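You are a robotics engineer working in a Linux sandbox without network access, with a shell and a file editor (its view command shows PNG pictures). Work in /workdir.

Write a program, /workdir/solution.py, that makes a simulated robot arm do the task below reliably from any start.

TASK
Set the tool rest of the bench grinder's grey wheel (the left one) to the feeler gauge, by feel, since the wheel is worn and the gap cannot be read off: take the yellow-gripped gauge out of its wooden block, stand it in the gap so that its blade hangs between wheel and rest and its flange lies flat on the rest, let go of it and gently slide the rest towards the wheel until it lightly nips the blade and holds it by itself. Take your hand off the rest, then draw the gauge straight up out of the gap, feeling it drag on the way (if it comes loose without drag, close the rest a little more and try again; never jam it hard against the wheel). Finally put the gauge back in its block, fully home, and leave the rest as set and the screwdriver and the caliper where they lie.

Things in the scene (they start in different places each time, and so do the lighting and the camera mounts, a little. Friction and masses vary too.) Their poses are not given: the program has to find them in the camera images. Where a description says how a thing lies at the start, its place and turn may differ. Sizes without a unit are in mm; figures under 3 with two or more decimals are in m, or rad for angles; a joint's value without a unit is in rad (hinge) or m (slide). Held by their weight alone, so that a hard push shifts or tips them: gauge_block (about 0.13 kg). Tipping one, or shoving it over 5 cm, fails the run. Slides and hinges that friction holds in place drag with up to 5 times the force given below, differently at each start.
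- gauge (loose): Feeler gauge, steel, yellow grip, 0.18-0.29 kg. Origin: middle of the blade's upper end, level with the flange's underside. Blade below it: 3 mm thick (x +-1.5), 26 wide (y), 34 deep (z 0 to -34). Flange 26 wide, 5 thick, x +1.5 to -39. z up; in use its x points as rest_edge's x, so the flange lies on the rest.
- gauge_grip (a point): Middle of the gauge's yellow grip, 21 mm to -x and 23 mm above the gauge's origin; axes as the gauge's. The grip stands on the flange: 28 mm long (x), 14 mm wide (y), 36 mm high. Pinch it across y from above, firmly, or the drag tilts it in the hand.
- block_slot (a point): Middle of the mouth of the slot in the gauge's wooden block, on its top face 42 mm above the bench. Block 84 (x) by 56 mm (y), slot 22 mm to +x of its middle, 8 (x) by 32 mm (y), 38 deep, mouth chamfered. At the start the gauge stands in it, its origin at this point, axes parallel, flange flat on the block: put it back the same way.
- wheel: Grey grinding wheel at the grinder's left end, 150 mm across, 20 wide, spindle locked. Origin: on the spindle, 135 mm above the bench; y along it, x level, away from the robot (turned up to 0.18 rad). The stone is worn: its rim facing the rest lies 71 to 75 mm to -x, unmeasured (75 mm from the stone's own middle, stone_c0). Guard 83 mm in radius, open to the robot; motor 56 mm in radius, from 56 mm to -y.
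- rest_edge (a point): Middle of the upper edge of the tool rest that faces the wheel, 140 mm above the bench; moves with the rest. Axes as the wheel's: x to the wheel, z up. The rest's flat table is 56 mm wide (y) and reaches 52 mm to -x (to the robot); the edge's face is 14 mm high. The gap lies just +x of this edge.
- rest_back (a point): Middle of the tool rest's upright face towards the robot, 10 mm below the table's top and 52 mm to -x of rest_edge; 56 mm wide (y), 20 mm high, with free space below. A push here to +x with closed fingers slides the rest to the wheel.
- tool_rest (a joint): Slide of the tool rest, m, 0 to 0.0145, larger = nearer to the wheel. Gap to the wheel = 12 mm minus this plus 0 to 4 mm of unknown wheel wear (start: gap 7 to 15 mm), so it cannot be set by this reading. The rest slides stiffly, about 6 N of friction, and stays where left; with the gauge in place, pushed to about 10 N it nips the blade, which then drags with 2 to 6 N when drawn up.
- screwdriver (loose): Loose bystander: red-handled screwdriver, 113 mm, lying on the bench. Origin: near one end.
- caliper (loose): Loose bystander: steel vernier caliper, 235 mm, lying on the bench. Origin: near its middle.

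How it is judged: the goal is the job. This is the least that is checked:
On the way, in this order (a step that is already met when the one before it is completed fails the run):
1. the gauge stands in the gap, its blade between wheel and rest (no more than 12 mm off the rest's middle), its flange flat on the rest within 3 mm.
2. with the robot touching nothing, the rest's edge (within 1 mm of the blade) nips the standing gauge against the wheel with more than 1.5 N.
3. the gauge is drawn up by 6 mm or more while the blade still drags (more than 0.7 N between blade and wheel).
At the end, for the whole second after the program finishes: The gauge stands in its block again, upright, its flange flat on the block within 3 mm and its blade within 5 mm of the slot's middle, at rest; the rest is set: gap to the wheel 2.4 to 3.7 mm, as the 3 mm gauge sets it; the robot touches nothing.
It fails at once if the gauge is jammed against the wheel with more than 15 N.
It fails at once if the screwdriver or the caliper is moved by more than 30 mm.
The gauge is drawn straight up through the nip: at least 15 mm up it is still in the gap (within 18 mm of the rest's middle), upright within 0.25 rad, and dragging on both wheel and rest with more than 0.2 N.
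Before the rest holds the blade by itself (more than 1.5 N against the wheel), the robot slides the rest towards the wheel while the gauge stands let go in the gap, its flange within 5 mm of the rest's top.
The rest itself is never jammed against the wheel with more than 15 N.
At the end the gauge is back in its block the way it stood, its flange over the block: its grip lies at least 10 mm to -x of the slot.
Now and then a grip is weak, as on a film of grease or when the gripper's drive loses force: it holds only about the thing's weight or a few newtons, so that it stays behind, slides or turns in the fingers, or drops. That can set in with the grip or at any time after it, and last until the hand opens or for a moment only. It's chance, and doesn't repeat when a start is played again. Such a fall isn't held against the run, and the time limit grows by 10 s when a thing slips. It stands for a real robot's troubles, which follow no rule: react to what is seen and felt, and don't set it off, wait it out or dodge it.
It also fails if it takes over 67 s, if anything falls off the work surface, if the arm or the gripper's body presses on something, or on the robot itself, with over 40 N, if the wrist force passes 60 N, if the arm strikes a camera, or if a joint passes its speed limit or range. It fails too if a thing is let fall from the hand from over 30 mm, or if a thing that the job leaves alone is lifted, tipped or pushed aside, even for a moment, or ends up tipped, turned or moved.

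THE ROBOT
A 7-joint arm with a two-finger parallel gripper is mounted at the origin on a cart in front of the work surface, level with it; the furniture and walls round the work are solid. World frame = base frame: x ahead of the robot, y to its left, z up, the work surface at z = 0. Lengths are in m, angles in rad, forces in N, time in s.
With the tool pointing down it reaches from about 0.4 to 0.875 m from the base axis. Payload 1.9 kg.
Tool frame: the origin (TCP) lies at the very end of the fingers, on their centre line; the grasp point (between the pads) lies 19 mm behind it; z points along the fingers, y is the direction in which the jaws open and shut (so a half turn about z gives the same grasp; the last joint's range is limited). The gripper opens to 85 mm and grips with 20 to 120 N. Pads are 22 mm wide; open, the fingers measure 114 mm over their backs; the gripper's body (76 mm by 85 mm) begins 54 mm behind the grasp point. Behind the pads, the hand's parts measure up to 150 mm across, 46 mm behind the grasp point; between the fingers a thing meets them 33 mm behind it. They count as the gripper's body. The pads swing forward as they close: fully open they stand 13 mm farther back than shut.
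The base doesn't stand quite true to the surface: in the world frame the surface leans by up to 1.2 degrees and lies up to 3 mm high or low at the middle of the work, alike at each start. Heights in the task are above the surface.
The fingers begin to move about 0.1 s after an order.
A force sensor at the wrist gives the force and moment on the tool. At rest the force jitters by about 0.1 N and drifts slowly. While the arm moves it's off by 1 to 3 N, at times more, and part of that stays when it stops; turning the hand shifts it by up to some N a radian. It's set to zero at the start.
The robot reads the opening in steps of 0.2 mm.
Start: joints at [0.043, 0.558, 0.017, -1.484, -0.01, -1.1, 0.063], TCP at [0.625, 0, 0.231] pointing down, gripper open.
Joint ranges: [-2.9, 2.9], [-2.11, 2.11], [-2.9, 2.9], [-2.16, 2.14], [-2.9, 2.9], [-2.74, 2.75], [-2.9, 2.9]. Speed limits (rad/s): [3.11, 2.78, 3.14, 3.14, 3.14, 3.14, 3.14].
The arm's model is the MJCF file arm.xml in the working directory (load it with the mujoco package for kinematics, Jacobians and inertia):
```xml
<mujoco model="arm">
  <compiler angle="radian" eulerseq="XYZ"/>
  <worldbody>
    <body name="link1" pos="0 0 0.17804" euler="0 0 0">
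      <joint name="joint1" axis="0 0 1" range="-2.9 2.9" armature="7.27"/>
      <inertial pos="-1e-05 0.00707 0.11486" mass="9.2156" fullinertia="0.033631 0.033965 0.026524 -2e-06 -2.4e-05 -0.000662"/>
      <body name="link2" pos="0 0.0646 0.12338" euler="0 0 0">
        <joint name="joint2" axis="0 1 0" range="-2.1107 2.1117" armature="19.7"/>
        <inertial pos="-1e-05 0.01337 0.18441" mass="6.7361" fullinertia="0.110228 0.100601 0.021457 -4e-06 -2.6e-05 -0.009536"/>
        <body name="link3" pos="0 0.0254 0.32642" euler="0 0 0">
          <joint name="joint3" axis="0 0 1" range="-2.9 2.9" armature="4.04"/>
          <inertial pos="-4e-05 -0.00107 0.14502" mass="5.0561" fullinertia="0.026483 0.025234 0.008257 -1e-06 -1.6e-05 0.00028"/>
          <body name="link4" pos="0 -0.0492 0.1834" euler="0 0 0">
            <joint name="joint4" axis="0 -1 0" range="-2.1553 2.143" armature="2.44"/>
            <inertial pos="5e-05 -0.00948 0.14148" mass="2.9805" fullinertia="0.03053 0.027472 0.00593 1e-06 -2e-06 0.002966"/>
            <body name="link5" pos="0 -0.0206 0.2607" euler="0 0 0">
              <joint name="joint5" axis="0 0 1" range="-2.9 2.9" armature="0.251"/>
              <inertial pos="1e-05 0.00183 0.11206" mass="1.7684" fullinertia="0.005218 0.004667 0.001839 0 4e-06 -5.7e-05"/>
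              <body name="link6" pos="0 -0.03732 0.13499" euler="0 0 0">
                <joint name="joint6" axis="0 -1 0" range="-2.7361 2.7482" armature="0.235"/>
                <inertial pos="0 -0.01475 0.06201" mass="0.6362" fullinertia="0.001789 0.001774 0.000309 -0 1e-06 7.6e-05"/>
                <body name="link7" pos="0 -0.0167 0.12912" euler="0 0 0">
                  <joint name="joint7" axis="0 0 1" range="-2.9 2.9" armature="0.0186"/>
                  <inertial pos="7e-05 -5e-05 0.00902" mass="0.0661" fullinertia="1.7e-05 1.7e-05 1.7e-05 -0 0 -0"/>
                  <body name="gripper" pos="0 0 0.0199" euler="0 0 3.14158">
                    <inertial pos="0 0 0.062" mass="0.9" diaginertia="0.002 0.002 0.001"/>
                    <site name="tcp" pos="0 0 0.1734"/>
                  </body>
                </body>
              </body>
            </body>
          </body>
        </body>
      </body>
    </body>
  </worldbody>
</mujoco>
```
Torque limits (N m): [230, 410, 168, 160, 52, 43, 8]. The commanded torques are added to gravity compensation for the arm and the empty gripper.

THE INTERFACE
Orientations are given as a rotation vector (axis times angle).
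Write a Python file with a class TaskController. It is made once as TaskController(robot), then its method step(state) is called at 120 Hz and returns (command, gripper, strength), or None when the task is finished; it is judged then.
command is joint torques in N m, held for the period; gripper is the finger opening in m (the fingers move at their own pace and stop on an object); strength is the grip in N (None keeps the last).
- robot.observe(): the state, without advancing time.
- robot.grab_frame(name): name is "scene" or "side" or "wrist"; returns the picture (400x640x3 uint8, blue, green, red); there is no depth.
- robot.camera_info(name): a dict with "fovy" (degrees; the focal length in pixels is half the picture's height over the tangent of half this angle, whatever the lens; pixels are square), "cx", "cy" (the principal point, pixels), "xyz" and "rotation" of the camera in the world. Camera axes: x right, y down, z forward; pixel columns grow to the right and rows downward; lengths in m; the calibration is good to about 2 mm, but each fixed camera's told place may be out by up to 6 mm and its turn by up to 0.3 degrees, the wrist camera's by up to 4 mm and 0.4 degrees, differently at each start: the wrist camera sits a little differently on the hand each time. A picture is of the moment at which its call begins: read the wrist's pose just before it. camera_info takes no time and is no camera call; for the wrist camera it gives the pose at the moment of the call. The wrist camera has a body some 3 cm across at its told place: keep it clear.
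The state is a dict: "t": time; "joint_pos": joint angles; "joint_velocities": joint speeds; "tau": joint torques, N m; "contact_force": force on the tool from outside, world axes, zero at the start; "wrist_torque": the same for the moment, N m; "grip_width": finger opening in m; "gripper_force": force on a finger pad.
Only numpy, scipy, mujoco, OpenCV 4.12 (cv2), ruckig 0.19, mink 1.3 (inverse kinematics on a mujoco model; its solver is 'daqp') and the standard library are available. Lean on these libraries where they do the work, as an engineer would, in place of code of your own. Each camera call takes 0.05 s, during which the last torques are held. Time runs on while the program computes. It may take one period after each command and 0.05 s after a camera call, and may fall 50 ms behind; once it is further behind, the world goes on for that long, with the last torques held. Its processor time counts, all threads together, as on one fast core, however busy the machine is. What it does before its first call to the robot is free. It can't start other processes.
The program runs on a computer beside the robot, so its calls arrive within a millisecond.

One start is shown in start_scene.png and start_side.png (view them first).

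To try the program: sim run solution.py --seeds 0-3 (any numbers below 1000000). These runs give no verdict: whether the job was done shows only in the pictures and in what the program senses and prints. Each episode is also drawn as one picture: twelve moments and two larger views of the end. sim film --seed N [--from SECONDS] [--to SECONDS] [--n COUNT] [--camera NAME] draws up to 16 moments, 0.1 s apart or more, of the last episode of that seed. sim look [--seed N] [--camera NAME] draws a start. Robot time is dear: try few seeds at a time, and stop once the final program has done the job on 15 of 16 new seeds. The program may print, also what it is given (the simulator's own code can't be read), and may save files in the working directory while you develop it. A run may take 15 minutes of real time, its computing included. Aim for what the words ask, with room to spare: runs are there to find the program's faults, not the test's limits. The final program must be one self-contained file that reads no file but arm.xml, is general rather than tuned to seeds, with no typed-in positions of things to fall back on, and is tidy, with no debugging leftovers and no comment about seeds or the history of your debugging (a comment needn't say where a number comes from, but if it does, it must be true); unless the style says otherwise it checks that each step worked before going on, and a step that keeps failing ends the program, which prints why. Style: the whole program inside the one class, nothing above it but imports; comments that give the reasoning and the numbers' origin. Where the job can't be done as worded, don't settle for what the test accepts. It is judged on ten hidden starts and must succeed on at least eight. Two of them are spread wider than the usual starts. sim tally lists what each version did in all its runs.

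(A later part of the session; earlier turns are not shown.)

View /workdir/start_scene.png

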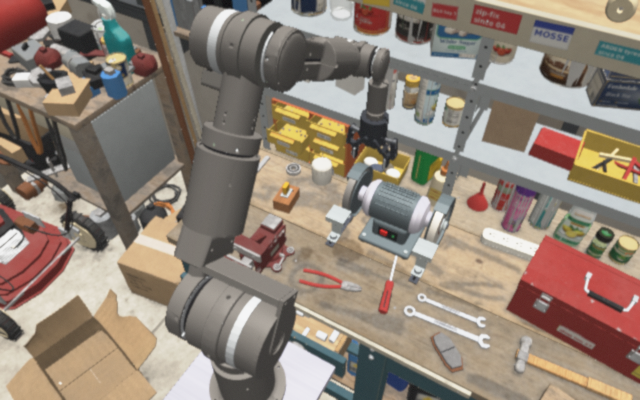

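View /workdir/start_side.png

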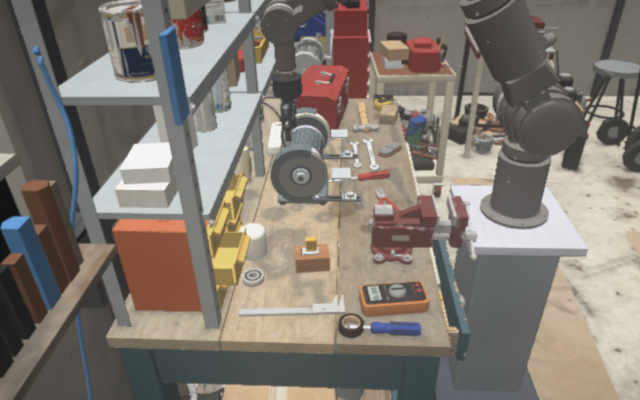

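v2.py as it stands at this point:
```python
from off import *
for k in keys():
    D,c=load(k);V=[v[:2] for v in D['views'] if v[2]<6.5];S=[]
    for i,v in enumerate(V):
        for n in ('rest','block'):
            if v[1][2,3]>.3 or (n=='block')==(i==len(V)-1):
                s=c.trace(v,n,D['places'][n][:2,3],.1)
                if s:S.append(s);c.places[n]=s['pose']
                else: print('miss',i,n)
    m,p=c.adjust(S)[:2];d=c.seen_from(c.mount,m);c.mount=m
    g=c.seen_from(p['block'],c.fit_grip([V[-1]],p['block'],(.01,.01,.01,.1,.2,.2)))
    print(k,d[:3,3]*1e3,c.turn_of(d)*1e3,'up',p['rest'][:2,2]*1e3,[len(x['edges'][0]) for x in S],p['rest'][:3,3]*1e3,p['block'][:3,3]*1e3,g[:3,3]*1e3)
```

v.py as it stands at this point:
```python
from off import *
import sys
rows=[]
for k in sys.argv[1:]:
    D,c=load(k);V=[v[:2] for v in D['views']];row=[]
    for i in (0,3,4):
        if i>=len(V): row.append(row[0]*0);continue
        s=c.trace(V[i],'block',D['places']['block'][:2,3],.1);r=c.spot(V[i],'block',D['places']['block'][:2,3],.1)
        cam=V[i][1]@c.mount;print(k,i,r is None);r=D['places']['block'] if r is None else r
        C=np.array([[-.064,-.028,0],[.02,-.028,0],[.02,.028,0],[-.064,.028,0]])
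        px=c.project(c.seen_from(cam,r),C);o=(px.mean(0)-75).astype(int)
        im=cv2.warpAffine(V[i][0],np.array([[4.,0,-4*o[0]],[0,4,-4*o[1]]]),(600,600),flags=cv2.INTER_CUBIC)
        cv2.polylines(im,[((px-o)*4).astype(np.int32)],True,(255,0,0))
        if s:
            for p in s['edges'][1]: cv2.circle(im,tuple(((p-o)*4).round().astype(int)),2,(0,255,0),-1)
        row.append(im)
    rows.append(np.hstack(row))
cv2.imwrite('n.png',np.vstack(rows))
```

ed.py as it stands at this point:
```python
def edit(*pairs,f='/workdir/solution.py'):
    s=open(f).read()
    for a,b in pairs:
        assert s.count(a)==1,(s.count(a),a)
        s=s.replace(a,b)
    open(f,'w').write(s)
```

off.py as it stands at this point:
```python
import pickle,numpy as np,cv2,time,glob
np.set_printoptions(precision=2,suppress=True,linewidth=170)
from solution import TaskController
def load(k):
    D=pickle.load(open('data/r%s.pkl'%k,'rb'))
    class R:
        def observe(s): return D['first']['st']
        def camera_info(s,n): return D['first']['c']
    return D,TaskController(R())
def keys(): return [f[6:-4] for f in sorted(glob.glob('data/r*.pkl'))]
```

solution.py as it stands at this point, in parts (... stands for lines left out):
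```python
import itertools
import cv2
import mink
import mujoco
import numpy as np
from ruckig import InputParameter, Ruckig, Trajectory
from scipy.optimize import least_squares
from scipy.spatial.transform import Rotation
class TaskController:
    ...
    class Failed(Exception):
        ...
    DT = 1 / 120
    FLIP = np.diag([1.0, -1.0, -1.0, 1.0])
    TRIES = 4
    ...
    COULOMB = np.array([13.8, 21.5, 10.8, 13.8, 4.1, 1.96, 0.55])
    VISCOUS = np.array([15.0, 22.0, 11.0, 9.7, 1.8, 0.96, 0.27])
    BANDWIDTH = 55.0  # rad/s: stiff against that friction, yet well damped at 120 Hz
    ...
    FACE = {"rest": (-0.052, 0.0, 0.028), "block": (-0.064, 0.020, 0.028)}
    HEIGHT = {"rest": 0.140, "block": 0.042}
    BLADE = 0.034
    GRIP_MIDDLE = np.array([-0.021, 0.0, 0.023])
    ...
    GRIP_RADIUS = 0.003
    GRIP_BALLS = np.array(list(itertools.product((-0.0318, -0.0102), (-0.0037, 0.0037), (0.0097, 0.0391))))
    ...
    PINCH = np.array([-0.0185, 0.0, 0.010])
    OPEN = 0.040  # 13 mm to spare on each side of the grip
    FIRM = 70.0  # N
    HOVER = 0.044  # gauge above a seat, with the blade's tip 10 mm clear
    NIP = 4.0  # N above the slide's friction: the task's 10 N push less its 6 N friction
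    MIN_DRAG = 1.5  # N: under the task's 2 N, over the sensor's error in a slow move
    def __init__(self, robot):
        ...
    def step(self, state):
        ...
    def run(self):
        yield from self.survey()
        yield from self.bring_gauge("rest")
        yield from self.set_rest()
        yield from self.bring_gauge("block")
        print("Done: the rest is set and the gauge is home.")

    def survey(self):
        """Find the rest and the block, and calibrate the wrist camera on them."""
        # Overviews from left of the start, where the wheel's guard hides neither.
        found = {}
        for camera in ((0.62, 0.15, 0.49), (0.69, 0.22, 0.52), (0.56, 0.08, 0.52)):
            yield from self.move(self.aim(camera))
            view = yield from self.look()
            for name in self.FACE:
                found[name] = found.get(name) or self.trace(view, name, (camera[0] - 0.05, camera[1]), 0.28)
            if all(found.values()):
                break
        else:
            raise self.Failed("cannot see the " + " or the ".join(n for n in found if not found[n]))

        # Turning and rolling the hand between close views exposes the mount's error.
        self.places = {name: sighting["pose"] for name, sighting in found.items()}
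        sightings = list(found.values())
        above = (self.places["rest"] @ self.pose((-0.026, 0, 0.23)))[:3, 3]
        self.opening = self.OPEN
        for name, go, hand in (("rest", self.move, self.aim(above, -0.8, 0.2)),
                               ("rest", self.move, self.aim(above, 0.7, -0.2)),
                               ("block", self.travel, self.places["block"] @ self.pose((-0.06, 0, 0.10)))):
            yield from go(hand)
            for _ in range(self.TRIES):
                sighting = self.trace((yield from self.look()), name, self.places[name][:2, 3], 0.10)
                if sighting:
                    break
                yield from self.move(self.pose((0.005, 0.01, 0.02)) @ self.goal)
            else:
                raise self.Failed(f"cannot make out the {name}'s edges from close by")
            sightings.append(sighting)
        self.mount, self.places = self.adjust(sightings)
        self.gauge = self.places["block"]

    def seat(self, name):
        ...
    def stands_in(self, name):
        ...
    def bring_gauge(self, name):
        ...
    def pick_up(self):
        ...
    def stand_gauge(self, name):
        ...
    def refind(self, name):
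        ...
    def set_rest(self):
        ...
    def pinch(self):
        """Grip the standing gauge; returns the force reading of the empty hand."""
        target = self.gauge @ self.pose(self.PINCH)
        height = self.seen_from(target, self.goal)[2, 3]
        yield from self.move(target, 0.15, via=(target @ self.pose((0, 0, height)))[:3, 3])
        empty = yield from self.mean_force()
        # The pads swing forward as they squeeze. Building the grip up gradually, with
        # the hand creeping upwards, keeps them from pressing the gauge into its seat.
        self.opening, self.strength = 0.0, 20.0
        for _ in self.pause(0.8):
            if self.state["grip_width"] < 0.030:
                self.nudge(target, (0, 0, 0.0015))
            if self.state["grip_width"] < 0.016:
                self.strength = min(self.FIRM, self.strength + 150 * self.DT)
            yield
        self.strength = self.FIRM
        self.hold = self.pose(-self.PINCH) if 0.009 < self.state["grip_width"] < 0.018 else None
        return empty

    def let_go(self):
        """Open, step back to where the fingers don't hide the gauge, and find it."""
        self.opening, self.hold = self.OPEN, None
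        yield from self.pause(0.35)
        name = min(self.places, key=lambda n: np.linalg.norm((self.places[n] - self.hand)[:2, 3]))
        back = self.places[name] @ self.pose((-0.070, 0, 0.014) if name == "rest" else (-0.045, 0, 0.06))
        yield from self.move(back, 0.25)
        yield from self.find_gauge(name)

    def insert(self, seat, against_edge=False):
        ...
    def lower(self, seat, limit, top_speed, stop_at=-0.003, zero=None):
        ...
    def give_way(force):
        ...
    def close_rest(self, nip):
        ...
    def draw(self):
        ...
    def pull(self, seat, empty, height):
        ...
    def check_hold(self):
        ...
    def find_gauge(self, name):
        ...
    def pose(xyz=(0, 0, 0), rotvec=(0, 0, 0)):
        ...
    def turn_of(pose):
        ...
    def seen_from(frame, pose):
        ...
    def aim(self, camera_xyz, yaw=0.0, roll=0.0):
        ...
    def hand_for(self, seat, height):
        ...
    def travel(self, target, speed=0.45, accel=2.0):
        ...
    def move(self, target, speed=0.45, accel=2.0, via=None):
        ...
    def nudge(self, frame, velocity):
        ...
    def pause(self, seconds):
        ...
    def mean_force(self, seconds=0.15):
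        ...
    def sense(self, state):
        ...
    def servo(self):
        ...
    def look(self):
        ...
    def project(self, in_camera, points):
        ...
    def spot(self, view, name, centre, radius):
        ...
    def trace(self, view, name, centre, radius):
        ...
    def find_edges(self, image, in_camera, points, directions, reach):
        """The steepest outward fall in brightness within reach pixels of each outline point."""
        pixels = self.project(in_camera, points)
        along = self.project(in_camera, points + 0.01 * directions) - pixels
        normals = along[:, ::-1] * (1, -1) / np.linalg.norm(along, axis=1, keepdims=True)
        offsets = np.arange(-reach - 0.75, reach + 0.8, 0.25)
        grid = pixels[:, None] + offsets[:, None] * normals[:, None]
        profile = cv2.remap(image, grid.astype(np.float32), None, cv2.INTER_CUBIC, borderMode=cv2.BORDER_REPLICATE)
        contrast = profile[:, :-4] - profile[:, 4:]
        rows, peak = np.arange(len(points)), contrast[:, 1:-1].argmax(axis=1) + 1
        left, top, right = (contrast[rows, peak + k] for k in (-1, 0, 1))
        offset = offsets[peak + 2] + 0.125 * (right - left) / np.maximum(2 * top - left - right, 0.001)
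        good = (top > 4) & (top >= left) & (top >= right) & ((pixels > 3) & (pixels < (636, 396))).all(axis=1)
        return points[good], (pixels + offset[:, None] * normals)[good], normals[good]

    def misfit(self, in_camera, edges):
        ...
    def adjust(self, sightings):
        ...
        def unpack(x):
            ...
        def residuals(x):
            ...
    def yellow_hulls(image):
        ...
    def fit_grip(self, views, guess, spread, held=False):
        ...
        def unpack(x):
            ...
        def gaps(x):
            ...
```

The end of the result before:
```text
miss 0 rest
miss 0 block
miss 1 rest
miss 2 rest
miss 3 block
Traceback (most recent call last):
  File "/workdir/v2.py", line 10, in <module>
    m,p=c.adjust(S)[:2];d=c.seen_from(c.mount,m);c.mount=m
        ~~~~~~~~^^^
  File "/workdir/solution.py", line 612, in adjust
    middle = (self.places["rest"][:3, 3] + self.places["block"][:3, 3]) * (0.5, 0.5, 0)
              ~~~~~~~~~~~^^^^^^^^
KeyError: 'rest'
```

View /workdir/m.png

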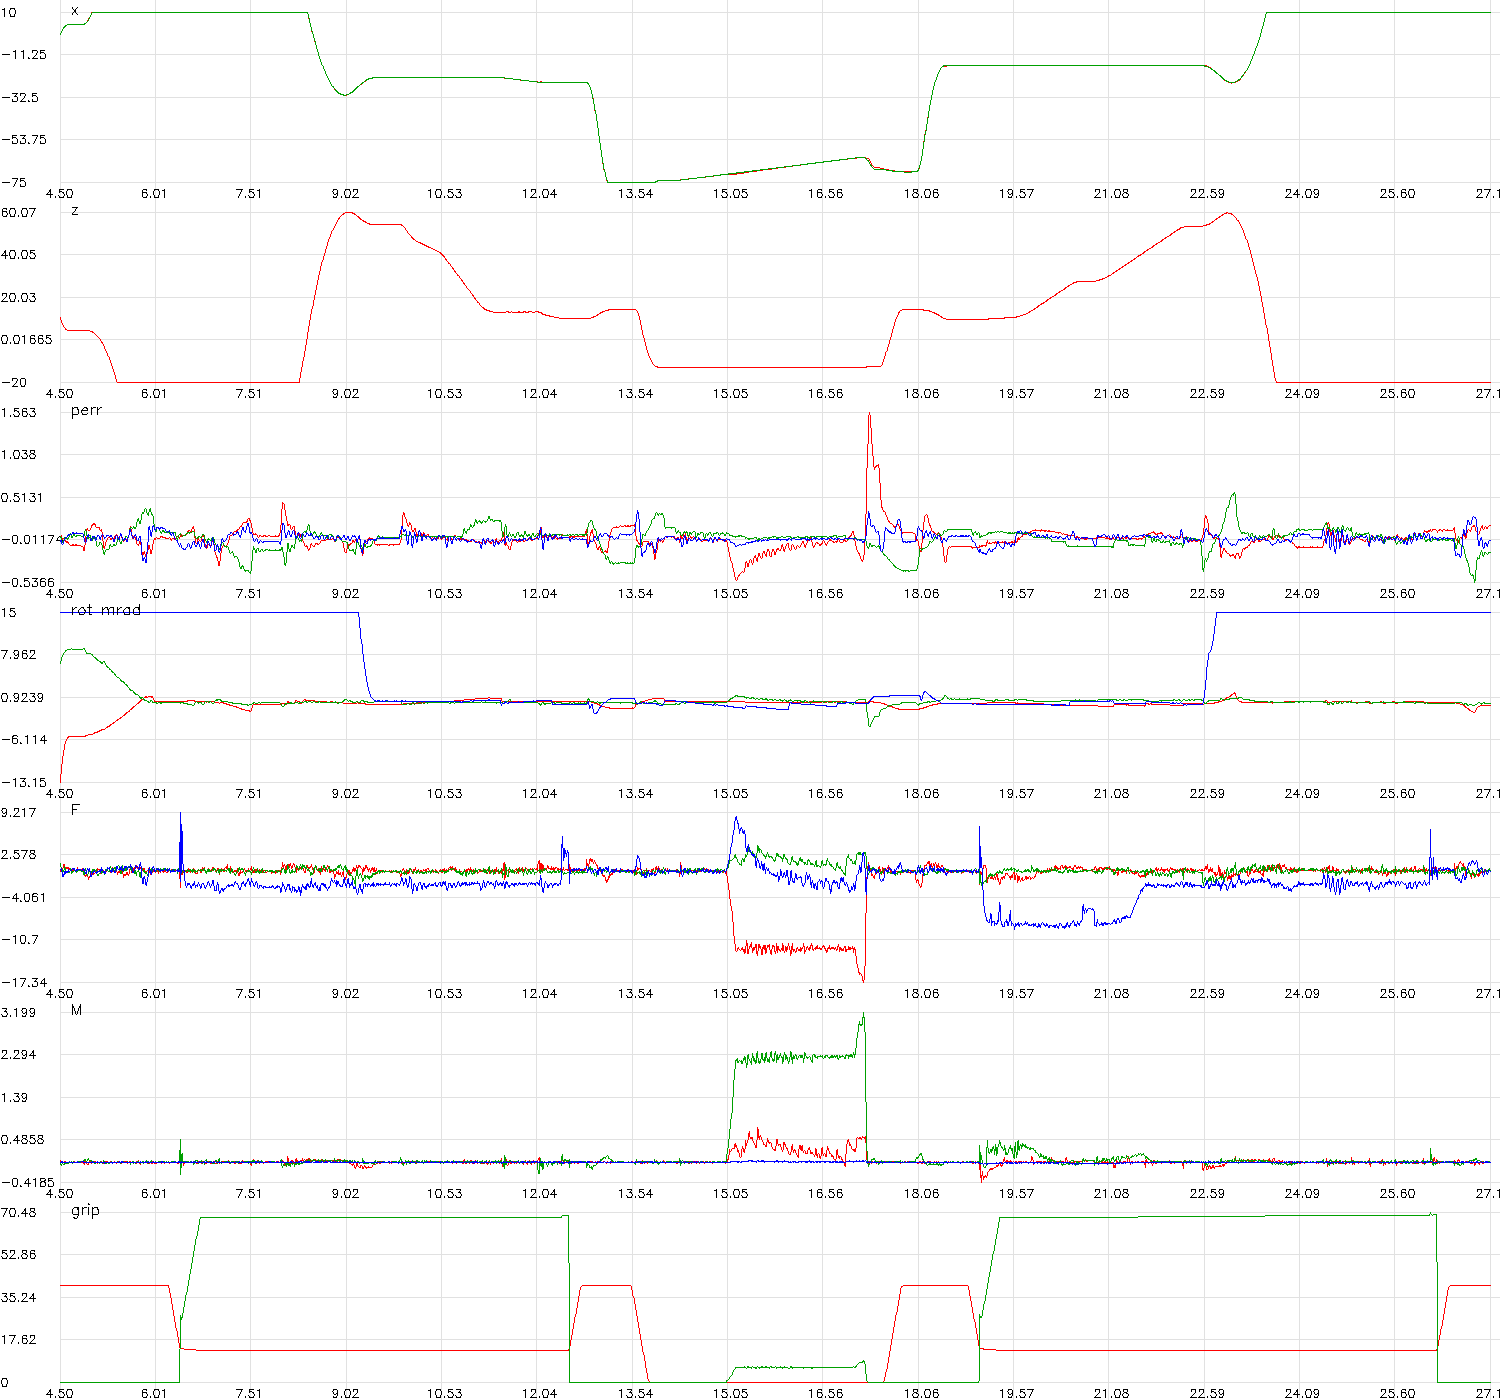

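```bash
cd /workdir; sed -i 's/along\[:, ::-1\] \* (1, -1)/along[:, ::-1] * (-1, 1)/' solution.py; python v2.py;  python v.py 46895 45104 >/dev/null
```

```text
45104 [-0.63 -0.71  2.86] [2.55 2.49 0.3 ] up [ -4.91 -13.7 ] [80, 80, 74, 75, 80] [541.33   5.78 137.73] [518.99 209.63  42.4 ] [-0.4  -0.01 -0.73]
45154 [-2.13 -3.01  1.98] [2.22 5.47 2.97] up [-2.37 -9.48] [80, 80, 76, 71, 80] [569.19 -13.71 137.84] [565.35 265.56  42.47] [0.09 0.   1.52]
miss 1 rest
46895 [ 2.31 -1.14 -0.59] [1.92 1.19 2.76] up [ -8.16 -11.76] [80, 80, 80, 76, 78, 80] [517.35  46.93 140.52] [611.6  324.47  46.54] [-0.49 -0.13 -0.46]
47407 [-0.51 -3.53  0.08] [ 0.4  -2.06 -4.26] up [ -6.02 -13.44] [80, 78, 76, 74, 80] [519.39  52.79 138.11] [577.82 266.04  43.32] [-0.16  0.11 -0.01]
```

```bash
cd /workdir; python - <<'E'
from ed import edit
edit(('''        yield from self.survey()
''','''        for attempt in range(self.TRIES):
            if (yield from self.survey(0.012 * attempt)):
                break
        else:
            raise self.Failed("the pictures of the rest, the block and the gauge do not agree")
'''),
('''    def survey(self):
        """Find the rest and the block, and calibrate the wrist camera on them."""
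''','''    def survey(self, higher):
        """Find the rest and the block and calibrate the wrist camera on them; True if all agrees."""
        if self.places:
            yield from self.move(self.pose((0, 0, max(0, 0.26 - self.goal[2, 3]))) @ self.goal)
'''),
('''            yield from self.move(self.aim(camera))
''','''            yield from self.move(self.aim(np.add(camera, (0, 0, higher))))
'''),
('(-0.026, 0, 0.23)','(-0.026, 0, 0.23 + higher)'),
('''        for name, go, hand in (("rest", self.move, self.aim(above, -0.8, 0.2)),
                               ("rest", self.move, self.aim(above, 0.7, -0.2)),
                               ("block", self.travel, self.places["block"] @ self.pose((-0.06, 0, 0.10)))):
            yield from go(hand)
            for _ in range(self.TRIES):
                sighting = self.trace((yield from self.look()), name, self.places[name][:2, 3], 0.10)
                if sighting:
                    break
                yield from self.move(self.pose((0.005, 0.01, 0.02)) @ self.goal)
            else:
                raise self.Failed(f"cannot make out the {name}'s edges from close by")
            sightings.append(sighting)
        self.mount, self.places = self.adjust(sightings)
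        self.gauge = self.places["block"]
''','''        by_block = self.places["block"] @ self.pose((-0.05, 0, 0.095 + higher))
        for name, go, hand in (("rest", self.move, self.aim(above, -0.8, 0.2)),
                               ("rest", self.move, self.aim(above, 0.7, -0.2)),
                               ("block", self.travel, by_block)):
            yield from go(hand)
            view = yield from self.look()
            sightings.append(self.trace(view, name, self.places[name][:2, 3], 0.10))
            if sightings[-1] is None:
                return False
        told = self.mount
        self.mount, self.places = self.adjust(sightings)

        # Two checks that took no part in the fit: the bench leans by 0.021 rad at most,
        # and the gauge's grip shows where the block says it stands.
        self.gauge = self.places["block"]
        seen = self.fit_grip([view], self.gauge, (0.01, 0.01, 0.003, 0.02, 0.02, 0.05))
        if (seen is None or np.linalg.norm((seen - self.gauge)[:3, 3]) > 0.004
                or np.hypot(*self.gauge[:2, 2]) > 0.03):
            self.mount = told
            return False
        return True
'''),
("Two checks that took no part in the fit:","Two checks on the fit:"),
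('else (-0.045, 0, 0.06))','else (-0.025, 0, 0.02))'),
('''        print("Done:''','''        yield from self.move(self.goal @ self.pose((0, 0, 0.07)))
        print("Done:'''),
("self.move(target, 0.15, via","self.move(target, 0.12, 0.8, via"))
E
cat solution.py logger.py > dev.py; sim run dev.py --seeds 1,3,4,5,6,7
```

```text
seed 1: ran (26.34 s, 0.08 s of it while the program computed)
  peaks (forces smoothed over 0.04 s; joint_speed as a share of its limit): {'wrist_N': 56.12, 'joint_speed': 0.59}
  printed:
    mount [ 2.34 -1.44  0.2 ] [2.53 1.06 2.66] up [ -9.93 -12.85] inl [80, 80, 74, 75, 80]
    rest [517.58  46.93 139.55] 0.16  block [611.89 324.36  46.03] -0.38
       fit 5.0 free [-0.2  -0.25 -1.01] [-14.   5.   4.]
       fit 8.2 held [-0.08  0.06 -1.25] [-0. 19. -0.]
       fit 10.4 held [-0.37  0.03 -1.45] [-0. 20. -1.]
       fit 13.7 free [-8.01 -6.23 -5.43] [-131.  138.  -30.]
       fit 16.4 free [ -8.52 -14.59  -5.  ] [-179.  154.  -49.]
       fit 19.2 free [ -9.83 -24.87  -3.97] [-238.  201.  -78.]
       fit 22.0 held [6.75 0.01 6.88] [   3. -183.   -3.]
    The gauge has moved 9.6 mm and -0.18 rad in the fingers.
       fit none
    Stopped: the gauge is lost
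    KEY 46895 w 2.2926203240798935 travel 3.3, pinch 5.0, travel 8.4, insert 10.4, let_go 12.8, pinch 13.7, let_go 15.4, pinch 16.4, let_go 18.2, pinch 19.2, insert 22.0, let_go 23.7
seed 3: ran (29.6 s, 0.18 s of it while the program computed)
  peaks (forces smoothed over 0.04 s; joint_speed as a share of its limit): {'wrist_N': 14.4, 'joint_speed': 0.46}
  printed:
    mount [-0.58 -0.84  2.98] [2.3  2.65 0.21] up [ -5.83 -14.36] inl [80, 80, 75, 74, 80]
    rest [541.38   5.73 137.72] 0.10  block [519.   209.51  42.51] 0.35
       fit 4.7 free [-0.19 -0.17 -0.85] [-9.  6. -0.]
       fit 7.8 held [ 0.07 -0.11 -0.74] [-1. 28. -1.]
       fit 9.6 held [ 0.08 -0.16 -0.88] [-1. 21. -3.]
       fit 13.1 free [-1.9  -0.17 -0.3 ] [-9. -0.  3.]
    Rest pushed 10.9 mm: friction 9.7 N, nip 4.0 N.
       fit 18.4 free [-1.59 -0.21 -0.26] [-9.  3.  0.]
       fit 21.3 held [ 0.02 -0.27  0.25] [-2. 23. -4.]
    Drag 5.8 N.
       fit 23.0 held [ 0.13 -0.23  0.5 ] [-2. 21. -3.]
       fit 24.6 held [ 0.1  -0.17  0.58] [-1. 29.  1.]
       fit 27.6 free [ 0.35 -0.11 -0.17] [-8. 23. -3.]
    Done: the rest is set and the gauge is home.
    KEY 45104 w 2.910706266394891 travel 3.4, pinch 4.7, travel 8.1, insert 9.6, let_go 12.1, close_rest 13.1, pinch 18.4, pull 20.1, pull 21.3, travel 23.0, insert 24.6, let_go 26.9
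seed 4: ran (20.91 s, 0.19 s of it while the program computed)
  peaks (forces smoothed over 0.04 s; joint_speed as a share of its limit): {'wrist_N': 48.95, 'joint_speed': 0.49}
  printed:
    mount [-0.2   0.32 -0.1 ] [2.88 1.47 2.41] up [ -9.29 -11.74] inl [80, 80, 79, 75, 80]
    rest [579.31  16.19 136.91] -0.15  block [583.01 214.23  41.26] 0.04
       fit 4.8 free [-0.36 -0.11 -0.86] [-15.  13.  11.]
       fit 7.9 held [-0.1  -0.19 -0.8 ] [ 1. 24. -3.]
       fit 9.6 held [-0.21 -0.26 -0.86] [-0. 25. -2.]
       fit 13.2 free [-8.1  -6.4  -4.76] [-136.  143.  -29.]
       fit 15.9 free [ -6.7  -13.31  -3.74] [-186.  125.  -10.]
       fit 18.6 free [ -4.81 -25.11  -1.3 ] [-293.   63.  -22.]
    Stopped: the hand ran into something
    KEY 45891 w 2.7672194218297497 travel 3.4, pinch 4.8, travel 8.1, insert 9.6, let_go 12.3, pinch 13.2, let_go 14.9, pinch 15.9, let_go 17.7, pinch 18.6
seed 5: ran (2.91 s, 0.1 s of it while the program computed)
  peaks (forces smoothed over 0.04 s; joint_speed as a share of its limit): {'wrist_N': 64.28, 'joint_speed': 0.54}
  printed:
    Stopped: the hand ran into something
    KEY 48102 w None 
seed 6: ran (29.64 s, 0.33 s of it while the program computed)
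  peaks (forces smoothed over 0.04 s; joint_speed as a share of its limit): {'wrist_N': 17.3, 'joint_speed': 0.67}
  printed:
    mount [-1.71 -0.13  1.07] [1.19 2.16 2.61] up [-7.83 -1.55] inl [80, 80, 77, 72, 80]
    rest [546.7  -12.93 141.44] -0.04  block [580.15 125.17  43.92] -0.30
       fit 5.6 free [0.34 0.14 1.22] [ 4. 10.  0.]
       fit 8.7 held [ 0.56 -0.01  0.49] [-0. 20. -1.]
       fit 10.4 held [ 0.67 -0.05  0.7 ] [ 1. 16. -4.]
       fit 14.4 free [-1.72 -0.14 -0.67] [ 0. 10. -1.]
    Rest pushed 6.8 mm: friction 12.2 N, nip 4.1 N.
       fit 18.8 free [-1.38 -0.08 -0.72] [2. 7. 0.]
       fit 21.8 held [-0.16  0.06 -0.08] [ 1. 23. -3.]
    Drag 8.8 N.
       fit 23.5 held [-0.12  0.08  0.05] [ 1. 23. -2.]
       fit 25.0 held [-0.16  0.08 -0.03] [ 1. 25. -2.]
       fit 27.6 free [0.28 0.11 1.61] [-2. 24.  2.]
    Done: the rest is set and the gauge is home.
    KEY 45399 w 1.9209296552329747 travel 4.4, pinch 5.6, travel 8.9, insert 10.4, let_go 13.4, close_rest 14.4, pinch 18.8, pull 20.6, pull 21.8, travel 23.5, insert 25.0, let_go 26.9
seed 7: ran (29.83 s, 0.19 s of it while the program computed)
  peaks (forces smoothed over 0.04 s; joint_speed as a share of its limit): {'wrist_N': 17.88, 'joint_speed': 0.49}
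  printed:
    mount [ 1.35 -0.26  1.48] [ 4.53 -1.8   2.91] up [ -7.59 -13.83] inl [80, 80, 77, 79, 80]
    rest [555.84  63.04 139.18] -0.10  block [515.67 263.9   43.64] -0.02
       fit 4.8 free [-0.    0.03  0.61] [-22.  14.  11.]
       fit 7.9 held [-0.01 -0.21 -0.99] [-1. 24. -3.]
       fit 9.7 held [-0.2  -0.06 -2.98] [ 0. 30. -3.]
    The gauge has moved 3.0 mm and 0.03 rad in the fingers.
       fit 13.4 free [-1.87 -0.15 -0.2 ] [-8.  4.  4.]
    Rest pushed 10.5 mm: friction 12.1 N, nip 4.3 N.
       fit 18.6 free [-1.61 -0.14 -0.04] [-10.   6.   4.]
       fit 21.6 held [ 0.3  -0.06  0.69] [-0. 21. -2.]
    Drag 7.2 N.
       fit 23.3 held [ 0.23 -0.11  0.53] [-1. 20. -3.]
       fit 24.9 held [ 0.25 -0.16  0.52] [-2. 20. -3.]
       fit 27.9 free [ 0.34 -0.07  0.1 ] [-10.  25.  -3.]
    Done: the rest is set and the gauge is home.
    KEY 45297 w 2.581487825842615 travel 3.4, pinch 4.8, travel 8.1, insert 9.7, let_go 12.5, close_rest 13.4, pinch 18.6, pull 20.4, pull 21.6, travel 23.3, insert 24.9, let_go 27.1
seed 1 drawn, picture: /workdir/pics/film_14_1.png
seed 3 drawn, picture: /workdir/pics/film_14_3.png
seed 4 drawn, picture: /workdir/pics/film_14_4.png
seed 5 drawn, picture: /workdir/pics/film_14_5.png
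seed 6 drawn, picture: /workdir/pics/film_14_6.png
seed 7 drawn, picture: /workdir/pics/film_14_7.png
6 run
```

```bash
cd /workdir; python -c "
from off import *
rows=[]
for k,ids in (('46895',(6,)),('45891',(6,)),('45297',(4,5)),('48102',(0,1)),('45399',(0,1,5))):
    D,c=load(k)
    for i in ids:
        im=D['views'][i][0].copy();cv2.polylines(im,[h.round().astype(np.int32) for h in c.yellow_hulls(im)],True,(255,0,0));rows.append(im)
    if k=='48102':
        for l in D['log'][-30::4]: print(l['t'],l['hand'][:3,3]*1e3,c.turn_of(l['hand']),l['joint_pos'],l['contact_force'])
cv2.imwrite('n.png',np.vstack([np.hstack(rows[i:i+3]) for i in (0,3,6)]))
"
```

View /workdir/n.png

View /workdir/pics/film_14_5.png

```text
2.65 [370.18 219.67 189.99] [ 0.12 -0.04 -0.55] [ 0.6   0.24 -0.03 -2.13  0.09 -0.66  1.06] [-0.33  1.2  -2.18]
2.6833 [362.64 222.26 183.66] [ 0.12 -0.03 -0.58] [ 0.65  0.26 -0.07 -2.13  0.12 -0.65  1.07] [ 1.08 -0.92  3.84]
2.7167 [354.51 225.38 175.86] [ 0.12 -0.02 -0.6 ] [ 0.7   0.28 -0.12 -2.13  0.15 -0.64  1.07] [ 0.67 -0.28 -0.81]
2.75 [346.54 228.86 168.35] [ 0.11 -0.01 -0.63] [ 0.75  0.3  -0.16 -2.13  0.19 -0.63  1.08] [ 0.78 -0.55  1.34]
2.7833 [338.46 232.45 160.1 ] [ 0.11  0.   -0.66] [ 0.81  0.32 -0.21 -2.13  0.23 -0.62  1.08] [ 1.57 -0.4   0.41]
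2.8167 [330.33 236.24 151.75] [ 0.1   0.01 -0.69] [ 0.86  0.35 -0.26 -2.13  0.28 -0.61  1.08] [ 1.46 -1.01  1.33]
2.85 [322.41 240.04 143.27] [ 0.1   0.02 -0.71] [ 0.92  0.38 -0.31 -2.13  0.33 -0.6   1.08] [ 0.52 -0.16 -0.52]
2.8833 [315.57 243.74 135.42] [ 0.1   0.02 -0.73] [ 0.96  0.41 -0.35 -2.13  0.37 -0.59  1.07] [15.8   0.84  1.58]
```

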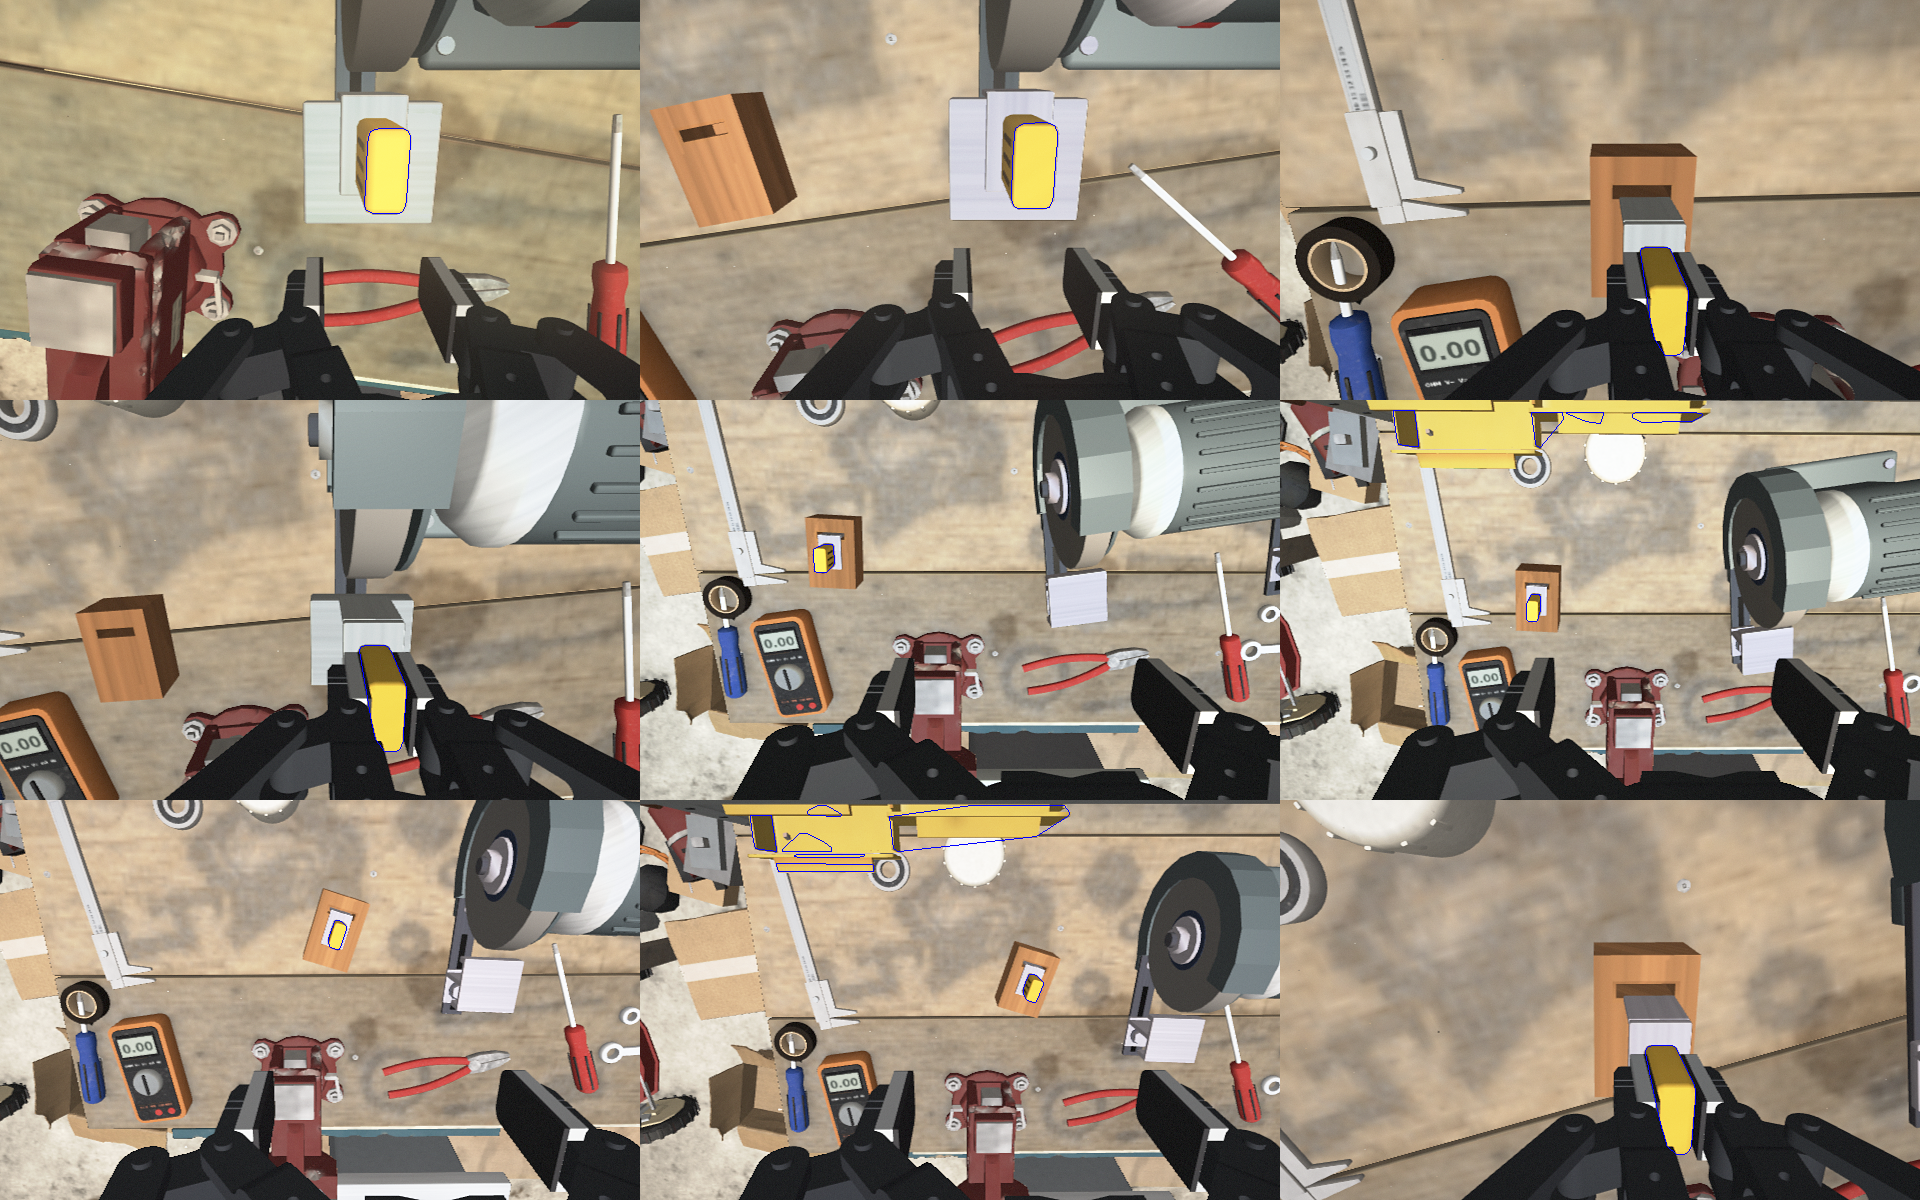

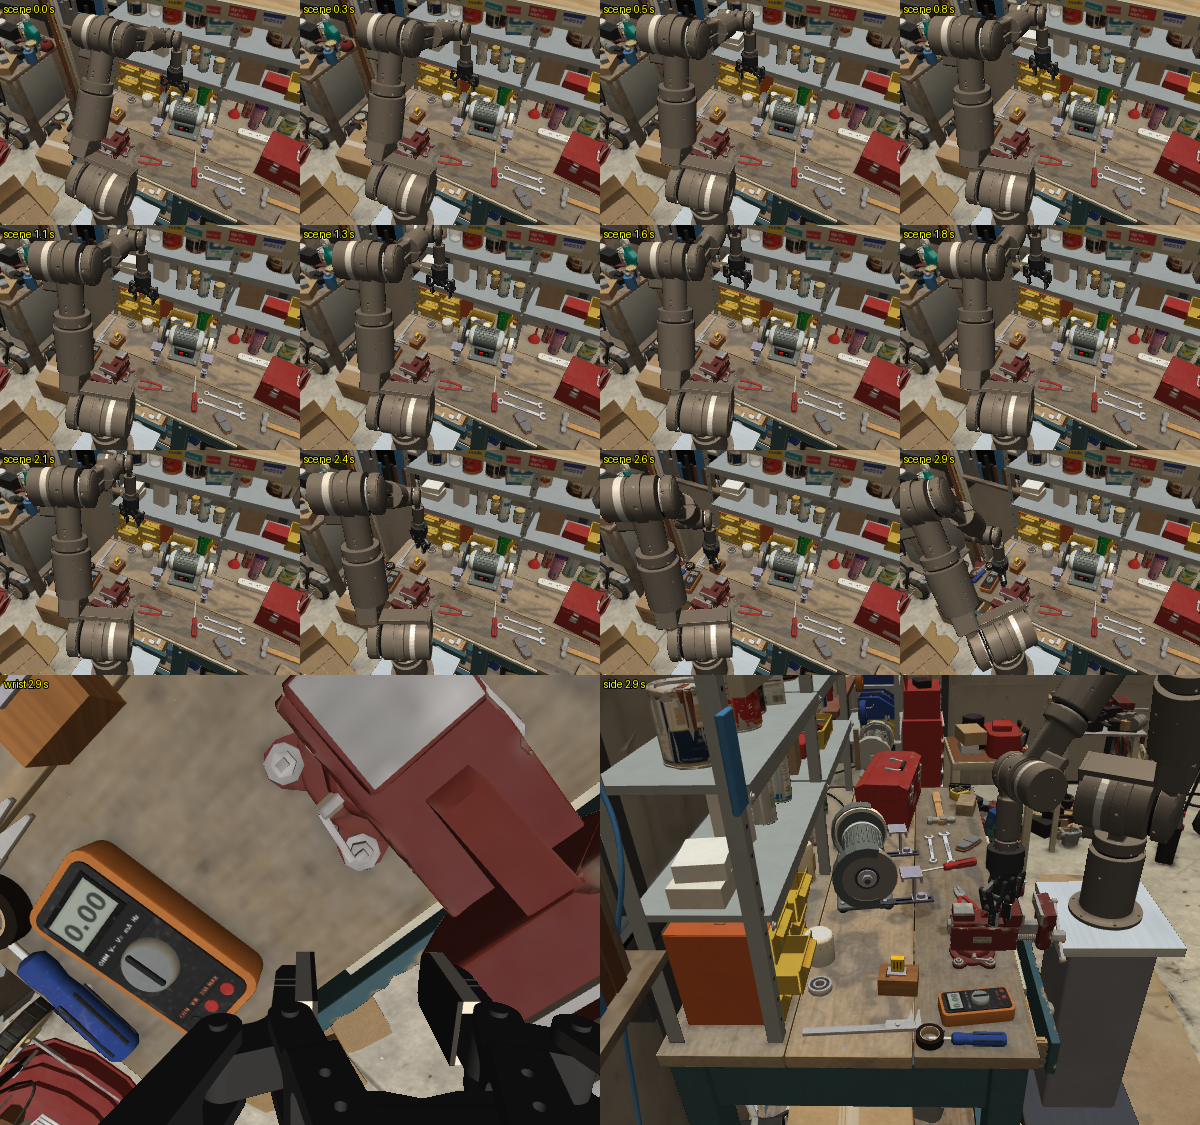

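```bash
cd /workdir; python -c "
from off import *
rows=[]
for k,ids in (('46895',(3,4,6)),('45891',(6,)),('45297',(4,5)),('45104',(3,4)),('45399',(5,))):
    D,c=load(k)
    for i in ids:
        im=D['views'][i][0];h=max(c.yellow_hulls(im),key=cv2.contourArea);x,y=((h.min(0)+h.max(0))/2).astype(int)
        r=im[y-70:y+70,x-50:x+50];b,g,R=cv2.split(cv2.GaussianBlur(r,(0,0),.6).astype(float)+1)
        cm=lambda a,lo,hi:cv2.applyColorMap(np.clip((a-lo)/(hi-lo)*255,0,255).astype(np.uint8),cv2.COLORMAP_JET)
        rows.append(np.vstack([r,cm(b/g,.2,1),cm((g-b)/np.maximum(R-b,10),.2,1.0),cm(g-b,0,120)]))
        print(k,i,[tuple(map(int,r[j,45,::-1])) for j in (3,12,20,24,28,36,70)],np.percentile(im.min(2),1))
cv2.imwrite('n.png',cv2.resize(np.hstack(rows),None,fx=2,fy=2,interpolation=0))
D,c=load('45297')
for l in D['log']:
    if 7.5<l['t']<12.7 and round(l['t']*120)%18==0: print(l['t'],round(l['gripper_force'],1),l['grip_width'],l['contact_force'],c.seen_from(D['places']['rest'],l['hand'])[:3,3]*1e3)
"
```

View /workdir/n.png

```text
46895 3 [(172, 121, 79), (173, 122, 78), (136, 100, 72), (115, 107, 95), (182, 187, 177), (181, 187, 177), (245, 220, 87)] 20.0
Traceback (most recent call last):
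  File "<string>", line 8, in <module>
    r=im[y-70:y+70,x-50:x+50];b,g,R=cv2.split(cv2.GaussianBlur(r,(0,0),.6).astype(float)+1)
                                              ~~~~~~~~~~~~~~~~^^^^^^^^^^^^
cv2.error: OpenCV(4.12.0) /io/opencv/modules/imgproc/src/smooth.dispatch.cpp:618: error: (-215:Assertion failed) !_src.empty() in function 'GaussianBlur'
```

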